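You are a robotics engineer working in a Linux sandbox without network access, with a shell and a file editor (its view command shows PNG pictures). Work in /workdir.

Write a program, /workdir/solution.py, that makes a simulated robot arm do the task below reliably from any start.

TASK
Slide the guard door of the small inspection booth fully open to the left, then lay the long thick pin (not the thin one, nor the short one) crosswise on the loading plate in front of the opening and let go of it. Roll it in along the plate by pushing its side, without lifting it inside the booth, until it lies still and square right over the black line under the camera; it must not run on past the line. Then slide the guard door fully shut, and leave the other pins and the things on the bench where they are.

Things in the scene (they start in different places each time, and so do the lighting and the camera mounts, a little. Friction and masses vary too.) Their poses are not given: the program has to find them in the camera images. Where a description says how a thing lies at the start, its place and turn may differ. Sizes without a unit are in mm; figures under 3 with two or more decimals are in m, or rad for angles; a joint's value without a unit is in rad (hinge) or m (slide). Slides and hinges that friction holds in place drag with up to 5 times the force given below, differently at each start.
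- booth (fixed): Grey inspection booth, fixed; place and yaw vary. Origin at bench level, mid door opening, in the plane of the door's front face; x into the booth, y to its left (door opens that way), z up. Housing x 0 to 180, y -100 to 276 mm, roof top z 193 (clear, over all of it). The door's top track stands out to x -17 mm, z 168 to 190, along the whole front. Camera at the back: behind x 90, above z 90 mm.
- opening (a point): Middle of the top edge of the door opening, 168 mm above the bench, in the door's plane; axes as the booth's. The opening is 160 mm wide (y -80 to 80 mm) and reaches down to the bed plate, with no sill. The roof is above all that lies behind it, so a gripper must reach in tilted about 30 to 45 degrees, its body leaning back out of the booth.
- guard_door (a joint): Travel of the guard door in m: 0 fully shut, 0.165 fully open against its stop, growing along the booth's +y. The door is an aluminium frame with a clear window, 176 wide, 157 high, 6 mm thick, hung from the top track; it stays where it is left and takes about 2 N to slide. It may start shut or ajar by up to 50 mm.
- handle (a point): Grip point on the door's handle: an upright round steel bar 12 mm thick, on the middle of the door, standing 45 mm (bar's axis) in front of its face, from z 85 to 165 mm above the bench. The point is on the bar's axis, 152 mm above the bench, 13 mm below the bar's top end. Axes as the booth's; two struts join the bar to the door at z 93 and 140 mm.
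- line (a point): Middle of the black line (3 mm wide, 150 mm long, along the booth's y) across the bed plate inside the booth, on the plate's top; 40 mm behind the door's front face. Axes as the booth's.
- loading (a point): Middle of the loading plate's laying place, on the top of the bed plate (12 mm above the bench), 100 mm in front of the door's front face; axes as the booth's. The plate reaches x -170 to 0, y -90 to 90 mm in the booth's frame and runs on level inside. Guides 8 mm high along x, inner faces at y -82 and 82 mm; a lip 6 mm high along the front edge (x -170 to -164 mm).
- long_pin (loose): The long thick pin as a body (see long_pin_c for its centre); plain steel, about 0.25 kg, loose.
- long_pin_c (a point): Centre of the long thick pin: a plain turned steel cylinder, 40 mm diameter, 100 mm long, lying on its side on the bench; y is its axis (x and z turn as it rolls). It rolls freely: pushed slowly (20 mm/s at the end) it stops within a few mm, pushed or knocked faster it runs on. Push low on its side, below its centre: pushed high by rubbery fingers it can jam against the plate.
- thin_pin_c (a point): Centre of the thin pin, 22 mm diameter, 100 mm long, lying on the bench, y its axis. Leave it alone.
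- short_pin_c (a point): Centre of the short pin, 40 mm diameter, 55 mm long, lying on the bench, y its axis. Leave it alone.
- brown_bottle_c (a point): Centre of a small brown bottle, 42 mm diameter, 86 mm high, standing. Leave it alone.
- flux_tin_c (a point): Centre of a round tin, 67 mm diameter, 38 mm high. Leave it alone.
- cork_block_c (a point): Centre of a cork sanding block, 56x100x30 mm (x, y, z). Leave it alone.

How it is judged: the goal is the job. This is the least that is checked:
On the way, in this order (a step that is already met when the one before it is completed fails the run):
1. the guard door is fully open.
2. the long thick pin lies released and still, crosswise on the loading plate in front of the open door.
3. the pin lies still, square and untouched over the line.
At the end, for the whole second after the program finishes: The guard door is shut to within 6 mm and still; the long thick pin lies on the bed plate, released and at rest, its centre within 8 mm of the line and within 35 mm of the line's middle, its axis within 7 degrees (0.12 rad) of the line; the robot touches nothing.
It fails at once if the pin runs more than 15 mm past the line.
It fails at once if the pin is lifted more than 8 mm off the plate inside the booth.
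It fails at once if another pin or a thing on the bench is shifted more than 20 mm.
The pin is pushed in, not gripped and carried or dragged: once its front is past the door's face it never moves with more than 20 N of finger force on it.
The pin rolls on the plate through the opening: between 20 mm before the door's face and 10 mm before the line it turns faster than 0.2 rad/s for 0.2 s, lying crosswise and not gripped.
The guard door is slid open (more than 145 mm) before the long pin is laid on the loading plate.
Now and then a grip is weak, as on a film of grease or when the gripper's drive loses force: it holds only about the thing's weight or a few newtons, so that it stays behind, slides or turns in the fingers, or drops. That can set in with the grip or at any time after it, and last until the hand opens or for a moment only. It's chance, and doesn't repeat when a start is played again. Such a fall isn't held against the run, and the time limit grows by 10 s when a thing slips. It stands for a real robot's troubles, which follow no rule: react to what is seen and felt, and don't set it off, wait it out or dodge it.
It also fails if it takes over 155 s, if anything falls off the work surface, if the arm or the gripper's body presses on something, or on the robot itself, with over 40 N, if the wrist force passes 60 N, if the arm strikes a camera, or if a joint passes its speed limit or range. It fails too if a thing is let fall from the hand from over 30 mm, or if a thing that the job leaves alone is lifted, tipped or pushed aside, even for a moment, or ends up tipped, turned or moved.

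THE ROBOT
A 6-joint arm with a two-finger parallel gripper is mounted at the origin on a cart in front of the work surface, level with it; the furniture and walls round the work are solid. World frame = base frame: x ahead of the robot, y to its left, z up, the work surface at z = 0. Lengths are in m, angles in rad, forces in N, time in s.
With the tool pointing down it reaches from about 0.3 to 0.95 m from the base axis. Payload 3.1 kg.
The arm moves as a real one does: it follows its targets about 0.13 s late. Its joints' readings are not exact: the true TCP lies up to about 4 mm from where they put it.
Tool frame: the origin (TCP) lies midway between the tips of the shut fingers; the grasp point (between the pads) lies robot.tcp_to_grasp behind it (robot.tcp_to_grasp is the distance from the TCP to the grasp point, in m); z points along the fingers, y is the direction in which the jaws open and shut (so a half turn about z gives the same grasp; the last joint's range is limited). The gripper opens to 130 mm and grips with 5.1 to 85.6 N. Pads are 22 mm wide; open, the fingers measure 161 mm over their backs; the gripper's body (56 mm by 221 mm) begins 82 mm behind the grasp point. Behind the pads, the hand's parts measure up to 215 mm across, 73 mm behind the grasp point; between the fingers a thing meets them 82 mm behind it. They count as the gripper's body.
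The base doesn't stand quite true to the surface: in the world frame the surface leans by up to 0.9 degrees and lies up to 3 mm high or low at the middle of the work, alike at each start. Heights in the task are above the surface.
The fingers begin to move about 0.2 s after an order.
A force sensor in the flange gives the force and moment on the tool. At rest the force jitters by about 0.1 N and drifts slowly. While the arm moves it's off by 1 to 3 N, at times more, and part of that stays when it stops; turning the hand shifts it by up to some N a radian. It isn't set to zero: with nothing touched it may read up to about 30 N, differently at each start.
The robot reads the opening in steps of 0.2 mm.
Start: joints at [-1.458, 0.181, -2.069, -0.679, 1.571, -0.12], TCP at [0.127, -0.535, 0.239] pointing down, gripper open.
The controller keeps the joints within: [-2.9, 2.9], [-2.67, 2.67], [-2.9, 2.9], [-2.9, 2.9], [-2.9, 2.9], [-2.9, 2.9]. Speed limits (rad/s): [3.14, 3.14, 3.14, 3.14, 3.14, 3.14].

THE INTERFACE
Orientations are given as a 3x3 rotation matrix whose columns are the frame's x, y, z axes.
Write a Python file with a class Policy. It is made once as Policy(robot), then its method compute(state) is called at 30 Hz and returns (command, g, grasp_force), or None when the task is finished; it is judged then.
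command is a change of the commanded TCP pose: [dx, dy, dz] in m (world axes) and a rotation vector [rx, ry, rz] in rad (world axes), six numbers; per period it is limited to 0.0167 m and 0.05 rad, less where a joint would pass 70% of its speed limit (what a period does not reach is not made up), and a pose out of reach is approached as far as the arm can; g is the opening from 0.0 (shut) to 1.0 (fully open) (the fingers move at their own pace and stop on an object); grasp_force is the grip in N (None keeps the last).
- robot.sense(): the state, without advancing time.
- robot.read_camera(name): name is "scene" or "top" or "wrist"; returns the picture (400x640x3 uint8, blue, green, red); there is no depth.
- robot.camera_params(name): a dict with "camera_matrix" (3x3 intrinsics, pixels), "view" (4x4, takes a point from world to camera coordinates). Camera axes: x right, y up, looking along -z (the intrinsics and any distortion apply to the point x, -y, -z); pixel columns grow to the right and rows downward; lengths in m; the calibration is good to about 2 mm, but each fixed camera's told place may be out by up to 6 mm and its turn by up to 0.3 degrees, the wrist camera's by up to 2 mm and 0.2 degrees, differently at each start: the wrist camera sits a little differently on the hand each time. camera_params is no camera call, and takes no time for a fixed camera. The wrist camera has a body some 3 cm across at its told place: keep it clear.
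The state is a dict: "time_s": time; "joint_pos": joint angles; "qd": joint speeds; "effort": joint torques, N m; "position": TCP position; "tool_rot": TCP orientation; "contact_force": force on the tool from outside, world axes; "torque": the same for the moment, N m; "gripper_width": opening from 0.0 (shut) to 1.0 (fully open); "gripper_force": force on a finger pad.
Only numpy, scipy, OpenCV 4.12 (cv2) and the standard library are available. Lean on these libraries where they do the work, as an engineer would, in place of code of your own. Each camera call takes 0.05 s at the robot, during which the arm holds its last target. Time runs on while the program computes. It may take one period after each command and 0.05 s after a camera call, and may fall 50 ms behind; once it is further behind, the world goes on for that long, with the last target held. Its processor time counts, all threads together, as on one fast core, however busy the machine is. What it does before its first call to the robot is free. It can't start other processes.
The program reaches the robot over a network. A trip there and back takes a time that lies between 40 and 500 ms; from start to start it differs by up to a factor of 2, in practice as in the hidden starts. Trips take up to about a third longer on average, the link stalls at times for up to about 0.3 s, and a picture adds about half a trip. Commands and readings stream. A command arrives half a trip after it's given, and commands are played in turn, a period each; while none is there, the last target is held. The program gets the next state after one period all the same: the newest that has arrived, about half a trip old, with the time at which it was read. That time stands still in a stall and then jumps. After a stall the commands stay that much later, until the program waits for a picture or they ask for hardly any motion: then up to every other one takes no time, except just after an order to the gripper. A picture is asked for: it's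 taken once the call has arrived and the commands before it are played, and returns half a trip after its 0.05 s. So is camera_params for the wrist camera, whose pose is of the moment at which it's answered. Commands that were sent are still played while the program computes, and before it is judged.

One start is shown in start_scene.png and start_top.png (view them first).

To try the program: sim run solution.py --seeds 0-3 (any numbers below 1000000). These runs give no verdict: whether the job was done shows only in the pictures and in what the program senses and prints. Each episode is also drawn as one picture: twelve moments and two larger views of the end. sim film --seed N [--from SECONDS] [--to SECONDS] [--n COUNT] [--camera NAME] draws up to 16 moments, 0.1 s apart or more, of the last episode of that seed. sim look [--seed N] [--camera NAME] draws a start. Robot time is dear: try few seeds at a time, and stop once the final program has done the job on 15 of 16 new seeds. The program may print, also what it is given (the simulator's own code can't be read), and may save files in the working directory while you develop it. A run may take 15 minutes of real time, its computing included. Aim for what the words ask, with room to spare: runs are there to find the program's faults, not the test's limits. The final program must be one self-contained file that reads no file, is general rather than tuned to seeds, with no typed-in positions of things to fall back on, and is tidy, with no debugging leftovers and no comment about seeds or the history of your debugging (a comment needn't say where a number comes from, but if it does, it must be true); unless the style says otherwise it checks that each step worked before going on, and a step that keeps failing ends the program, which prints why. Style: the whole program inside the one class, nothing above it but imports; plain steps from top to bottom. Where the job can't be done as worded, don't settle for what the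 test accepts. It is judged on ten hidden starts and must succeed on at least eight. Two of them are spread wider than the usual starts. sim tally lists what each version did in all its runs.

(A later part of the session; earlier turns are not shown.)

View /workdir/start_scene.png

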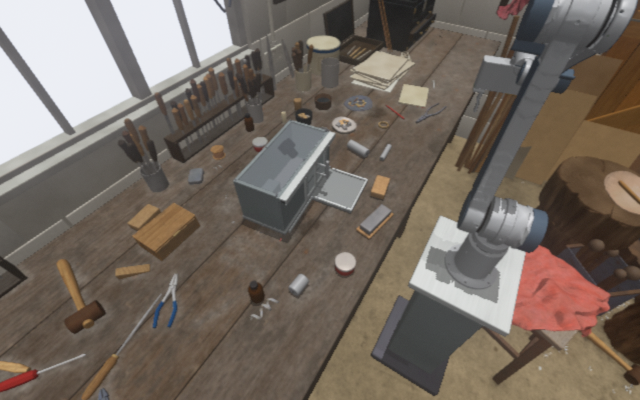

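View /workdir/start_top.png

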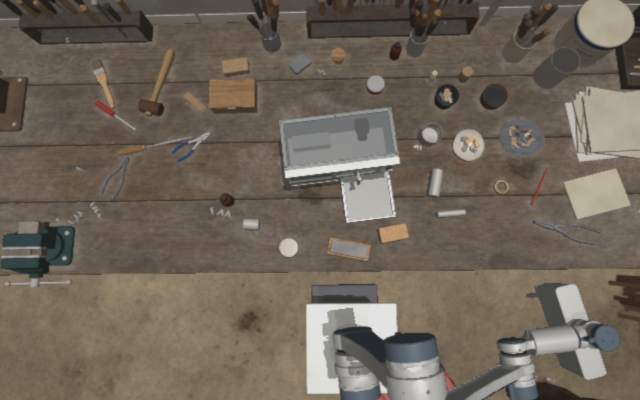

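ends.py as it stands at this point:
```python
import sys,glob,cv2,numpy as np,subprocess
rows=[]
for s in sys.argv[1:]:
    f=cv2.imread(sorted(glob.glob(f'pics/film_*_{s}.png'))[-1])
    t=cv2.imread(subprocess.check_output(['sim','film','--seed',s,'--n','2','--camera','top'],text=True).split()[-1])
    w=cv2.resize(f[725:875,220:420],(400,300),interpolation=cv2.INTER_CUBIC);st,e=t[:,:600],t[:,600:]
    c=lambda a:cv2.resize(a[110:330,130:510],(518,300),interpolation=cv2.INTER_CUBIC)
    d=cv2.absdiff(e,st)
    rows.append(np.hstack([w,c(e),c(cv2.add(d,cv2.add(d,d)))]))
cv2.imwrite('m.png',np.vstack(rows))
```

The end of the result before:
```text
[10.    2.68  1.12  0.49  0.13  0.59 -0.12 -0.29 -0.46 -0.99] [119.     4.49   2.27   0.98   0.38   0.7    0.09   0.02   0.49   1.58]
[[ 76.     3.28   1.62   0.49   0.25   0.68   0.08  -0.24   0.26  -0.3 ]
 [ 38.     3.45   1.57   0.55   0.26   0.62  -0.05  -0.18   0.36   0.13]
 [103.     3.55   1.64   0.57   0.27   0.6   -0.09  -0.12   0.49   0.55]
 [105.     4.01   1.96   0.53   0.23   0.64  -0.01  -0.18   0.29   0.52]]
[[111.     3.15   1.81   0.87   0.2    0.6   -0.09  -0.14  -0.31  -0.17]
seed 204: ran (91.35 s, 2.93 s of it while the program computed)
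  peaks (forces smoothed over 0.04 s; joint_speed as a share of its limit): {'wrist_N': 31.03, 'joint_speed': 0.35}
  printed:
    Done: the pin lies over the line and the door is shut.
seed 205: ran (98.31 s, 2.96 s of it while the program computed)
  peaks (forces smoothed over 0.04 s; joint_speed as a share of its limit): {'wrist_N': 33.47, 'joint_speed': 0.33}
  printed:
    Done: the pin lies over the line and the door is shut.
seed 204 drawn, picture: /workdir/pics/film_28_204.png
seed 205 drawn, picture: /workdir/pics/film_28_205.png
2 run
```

```bash
cd /workdir; sim run solution.py --seeds 300-305; python3 ends.py 300 301 302 303 304 305
```

View /workdir/m.png

```text
seed 300: ran (98.49 s, 2.84 s of it while the program computed)
  peaks (forces smoothed over 0.04 s; joint_speed as a share of its limit): {'wrist_N': 34.55, 'joint_speed': 0.34}
  printed:
    Done: the pin lies over the line and the door is shut.
seed 301: ran (88.08 s, 2.84 s of it while the program computed)
  peaks (forces smoothed over 0.04 s; joint_speed as a share of its limit): {'wrist_N': 31.19, 'joint_speed': 0.35}
  printed:
    Done: the pin lies over the line and the door is shut.
seed 302: ran (90.37 s, 2.7 s of it while the program computed)
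  peaks (forces smoothed over 0.04 s; joint_speed as a share of its limit): {'wrist_N': 34.54, 'joint_speed': 0.35}
  printed:
    Done: the pin lies over the line and the door is shut.
seed 303: ran (94.43 s, 2.88 s of it while the program computed)
  peaks (forces smoothed over 0.04 s; joint_speed as a share of its limit): {'wrist_N': 29.61, 'joint_speed': 0.35}
  printed:
    Done: the pin lies over the line and the door is shut.
seed 304: ran (88.36 s, 2.55 s of it while the program computed)
  peaks (forces smoothed over 0.04 s; joint_speed as a share of its limit): {'wrist_N': 23.05, 'joint_speed': 0.35}
  printed:
    Done: the pin lies over the line and the door is shut.
seed 305: ran (103.52 s, 2.93 s of it while the program computed)
  peaks (forces smoothed over 0.04 s; joint_speed as a share of its limit): {'wrist_N': 32.48, 'joint_speed': 0.35}
  printed:
    The door stands at 164 mm: sliding it again.
    Done: the pin lies over the line and the door is shut.
seed 300 drawn, picture: /workdir/pics/film_34_300.png
seed 301 drawn, picture: /workdir/pics/film_34_301.png
seed 302 drawn, picture: /workdir/pics/film_34_302.png
seed 303 drawn, picture: /workdir/pics/film_34_303.png
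seed 304 drawn, picture: /workdir/pics/film_34_304.png
seed 305 drawn, picture: /workdir/pics/film_34_305.png
6 run
```

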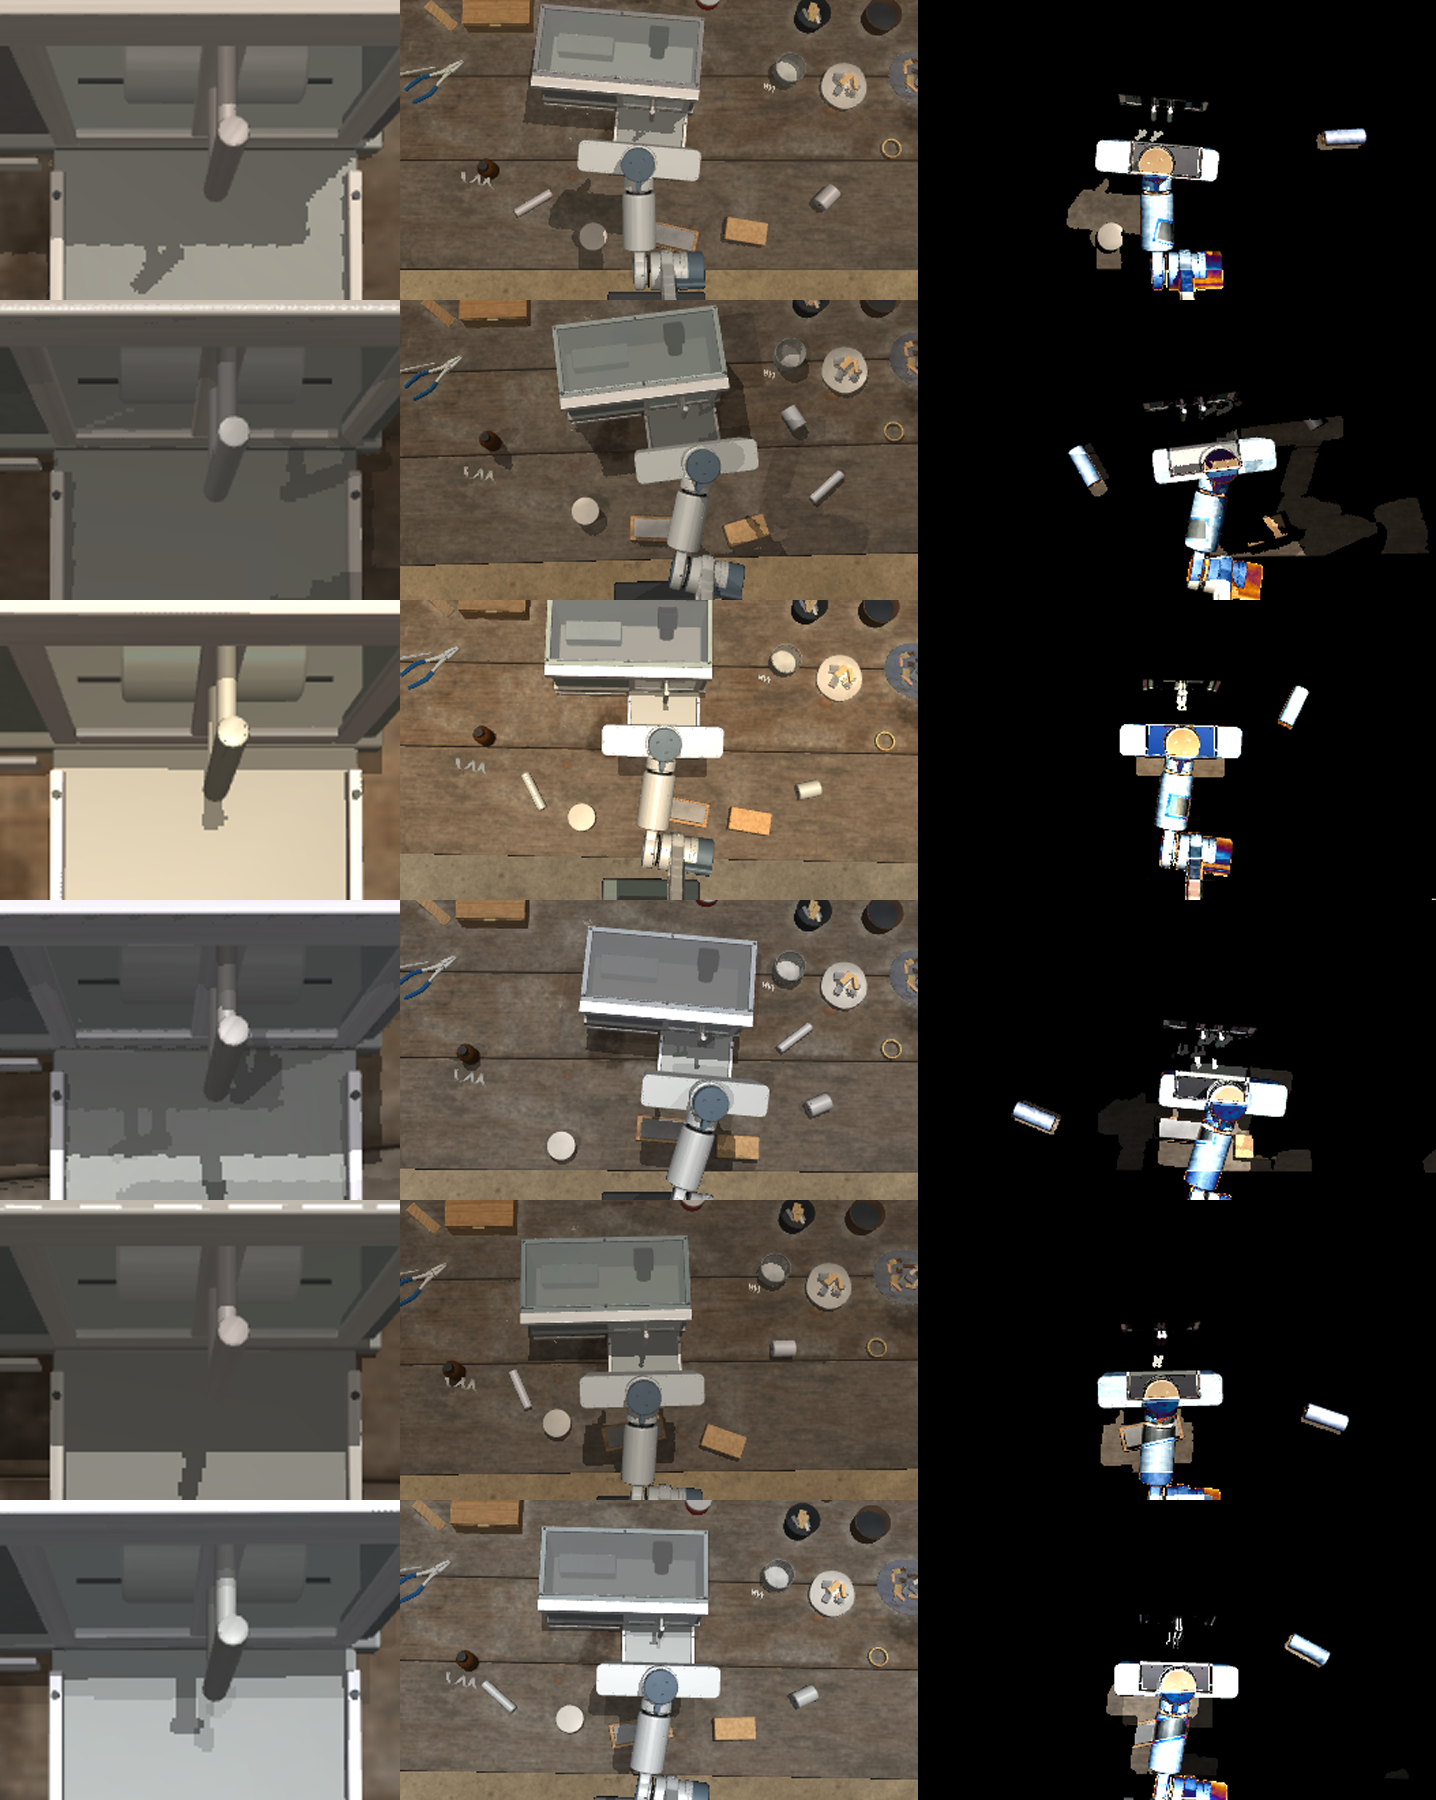

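```bash
cd /workdir; sim run solution.py --seeds 306-310; python3 ends.py 306 307 308 309 310
```

View /workdir/m.png

```text
seed 306: ran (98.3 s, 2.8 s of it while the program computed)
  peaks (forces smoothed over 0.04 s; joint_speed as a share of its limit): {'wrist_N': 35.06, 'joint_speed': 0.35}
  printed:
    Done: the pin lies over the line and the door is shut.
seed 307: ran (94.66 s, 2.73 s of it while the program computed)
  peaks (forces smoothed over 0.04 s; joint_speed as a share of its limit): {'wrist_N': 27.16, 'joint_speed': 0.33}
  printed:
    Done: the pin lies over the line and the door is shut.
seed 308: ran (96.28 s, 2.87 s of it while the program computed)
  peaks (forces smoothed over 0.04 s; joint_speed as a share of its limit): {'wrist_N': 29.7, 'joint_speed': 0.34}
  printed:
    Done: the pin lies over the line and the door is shut.
seed 309: ran (91.25 s, 2.77 s of it while the program computed)
  peaks (forces smoothed over 0.04 s; joint_speed as a share of its limit): {'wrist_N': 32.14, 'joint_speed': 0.35}
  printed:
    Done: the pin lies over the line and the door is shut.
seed 310: ran (87.93 s, 3.05 s of it while the program computed)
  peaks (forces smoothed over 0.04 s; joint_speed as a share of its limit): {'wrist_N': 25.65, 'joint_speed': 0.34}
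  printed:
    Done: the pin lies over the line and the door is shut.
seed 306 drawn, picture: /workdir/pics/film_39_306.png
seed 307 drawn, picture: /workdir/pics/film_39_307.png
seed 308 drawn, picture: /workdir/pics/film_39_308.png
seed 309 drawn, picture: /workdir/pics/film_39_309.png
seed 310 drawn, picture: /workdir/pics/film_39_310.png
5 run
```

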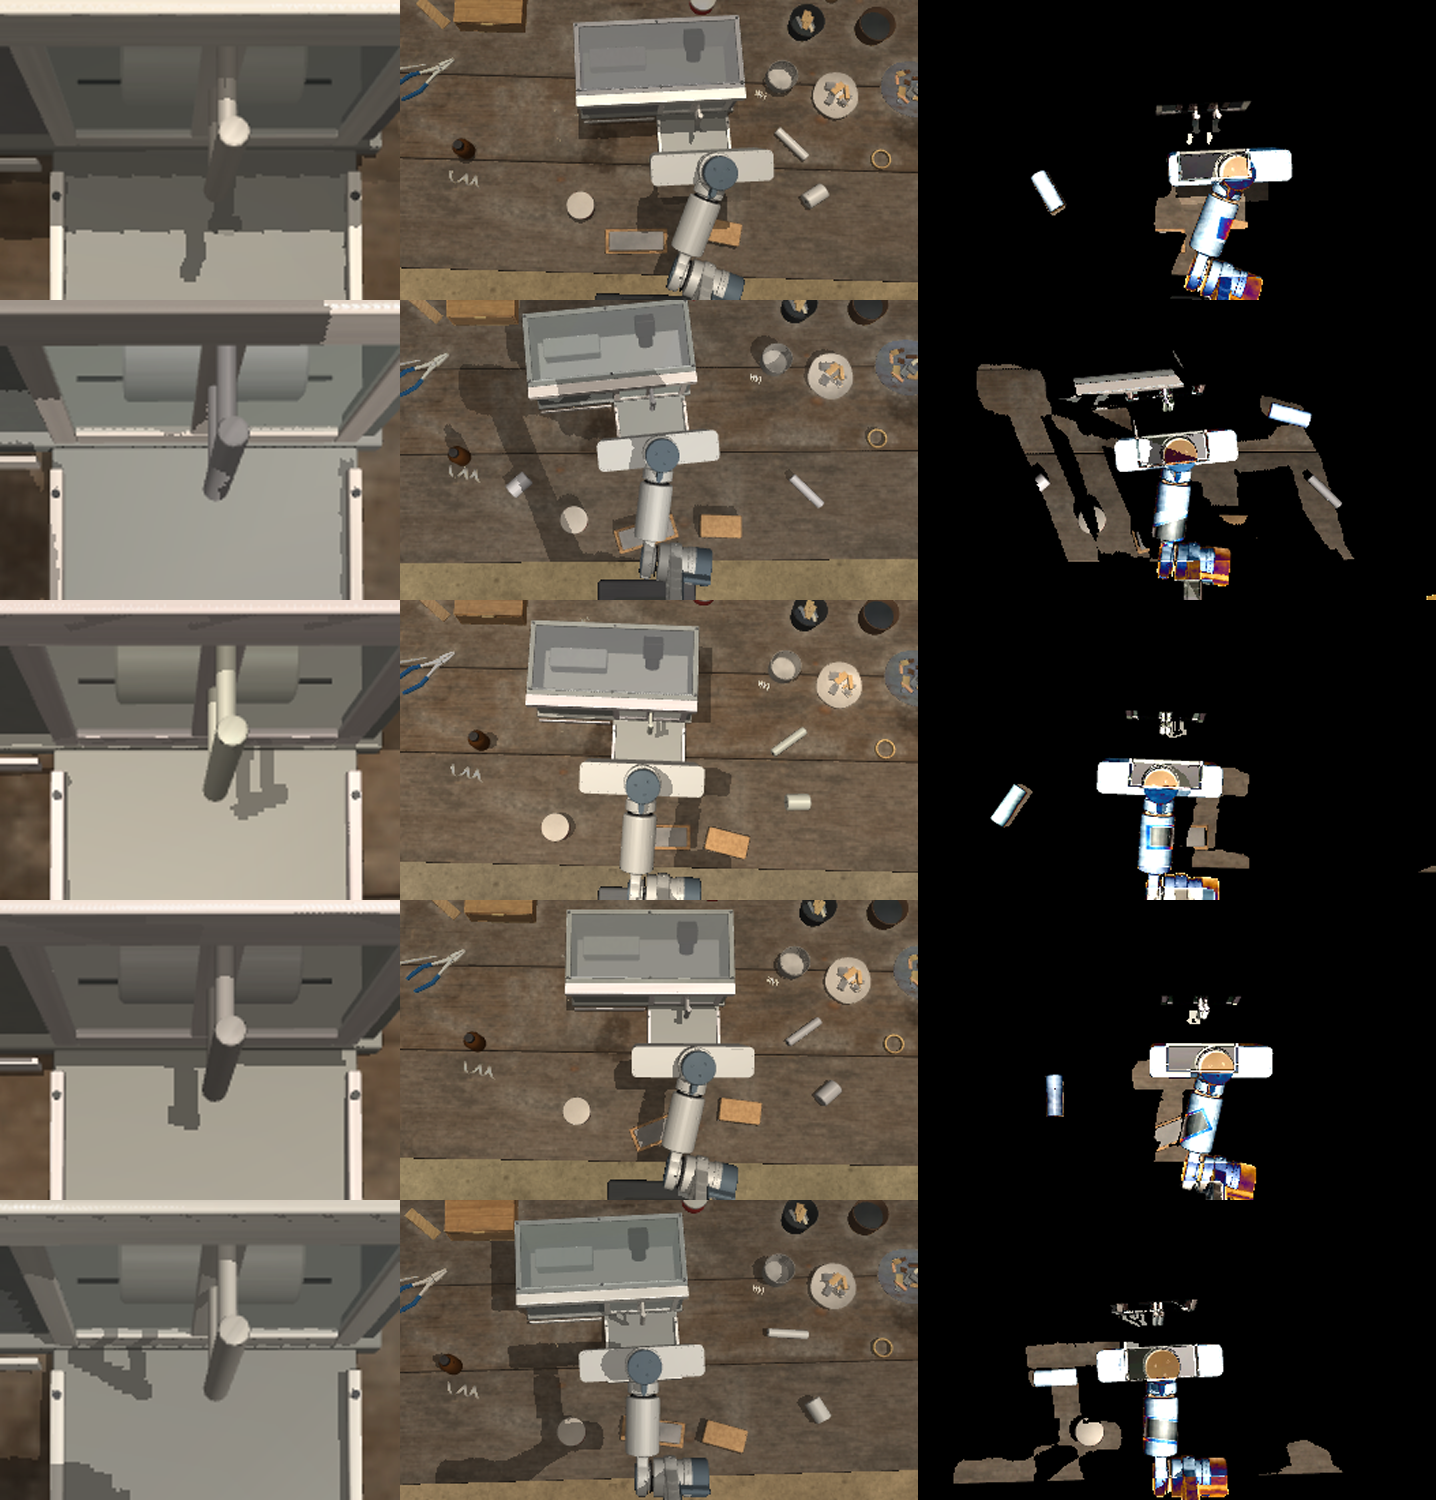

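```bash
cd /workdir; sim run solution.py --seeds 311-315; python3 ends.py 311 312 313 314 315; sim tally
```

View /workdir/m.png

```text
seed 311: ran (90.51 s, 3.09 s of it while the program computed)
  peaks (forces smoothed over 0.04 s; joint_speed as a share of its limit): {'wrist_N': 27.3, 'joint_speed': 0.32}
  printed:
    Done: the pin lies over the line and the door is shut.
seed 312: ran (97.67 s, 3.02 s of it while the program computed)
  peaks (forces smoothed over 0.04 s; joint_speed as a share of its limit): {'wrist_N': 30.48, 'joint_speed': 0.35}
  printed:
    Done: the pin lies over the line and the door is shut.
seed 313: ran (99.15 s, 3.08 s of it while the program computed)
  peaks (forces smoothed over 0.04 s; joint_speed as a share of its limit): {'wrist_N': 28.68, 'joint_speed': 0.34}
  printed:
    Done: the pin lies over the line and the door is shut.
seed 314: ran (92.01 s, 3.19 s of it while the program computed)
  peaks (forces smoothed over 0.04 s; joint_speed as a share of its limit): {'wrist_N': 26.45, 'joint_speed': 0.35}
  printed:
    Done: the pin lies over the line and the door is shut.
seed 315: ran (89.78 s, 2.52 s of it while the program computed)
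  peaks (forces smoothed over 0.04 s; joint_speed as a share of its limit): {'wrist_N': 30.29, 'joint_speed': 0.33}
  printed:
    Done: the pin lies over the line and the door is shut.
seed 311 drawn, picture: /workdir/pics/film_44_311.png
seed 312 drawn, picture: /workdir/pics/film_44_312.png
seed 313 drawn, picture: /workdir/pics/film_44_313.png
seed 314 drawn, picture: /workdir/pics/film_44_314.png
seed 315 drawn, picture: /workdir/pics/film_44_315.png
5 run
versions 1-2: 2 runs
version 3, dev.py: 1 runs, on seeds 11; peak wrist force 18 N, highest fall 0 mm, largest shift of a thing to be left alone 0 mm
version 4, dev.py: 1 runs, on seeds 11; peak wrist force 47 N, highest fall 0 mm, largest shift of a thing to be left alone 0 mm
version 5, dev.py: 1 runs, on seeds 11; peak wrist force 35 N, highest fall 0 mm, largest shift of a thing to be left alone 0 mm
version 6, dev.py: 2 runs, on seeds 27,39; peak wrist force 28 N, highest fall 0 mm, largest shift of a thing to be left alone 0 mm
version 7, dev.py: 1 runs, on seeds 16; peak wrist force 30 N, highest fall 0 mm, largest shift of a thing to be left alone 0 mm
version 8, dev.py: 1 runs, on seeds 45; peak wrist force 33 N, highest fall 44 mm, largest shift of a thing to be left alone 0 mm
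version 9, dev.py: 1 runs, on seeds 20; peak wrist force 27 N, highest fall 20 mm, largest shift of a thing to be left alone 0 mm
version 10, dev.py: 4 runs, on seeds 100-103; peak wrist force 31 N, highest fall 0 mm, largest shift of a thing to be left alone 0 mm
version 11, solution.py: 10 runs, on seeds 200-209; peak wrist force 62 N, highest fall 0 mm, largest shift of a thing to be left alone 0 mm
version 12, dev.py: 1 runs, on seeds 205; peak wrist force 1 N, highest fall 0 mm, largest shift of a thing to be left alone 0 mm
version 13, dev.py: 1 runs, on seeds 204; peak wrist force 27 N, highest fall 0 mm, largest shift of a thing to be left alone 0 mm
version 14, solution.py as it stands: 18 runs, on seeds 204-205,300-315; peak wrist force 35 N, highest fall 1 mm, largest shift of a thing to be left alone 0 mm
```

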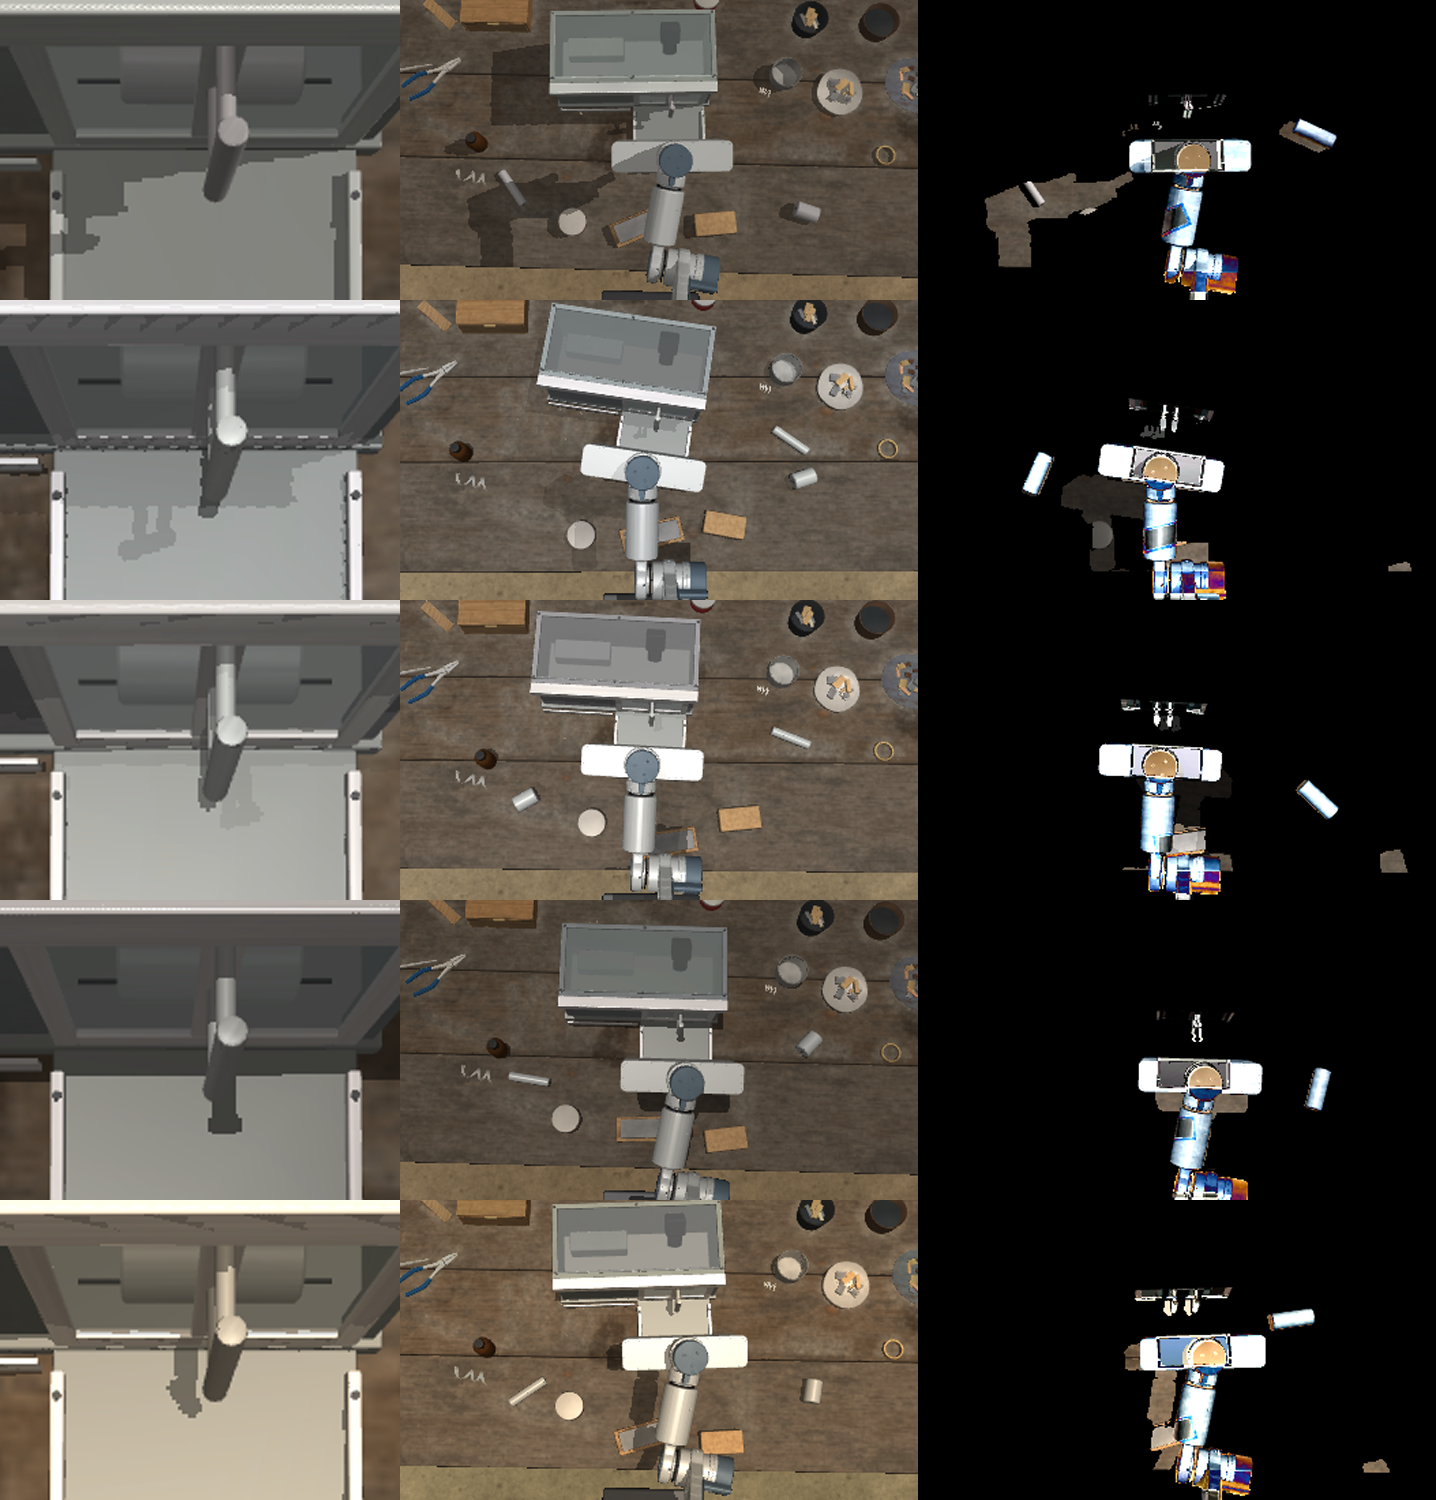

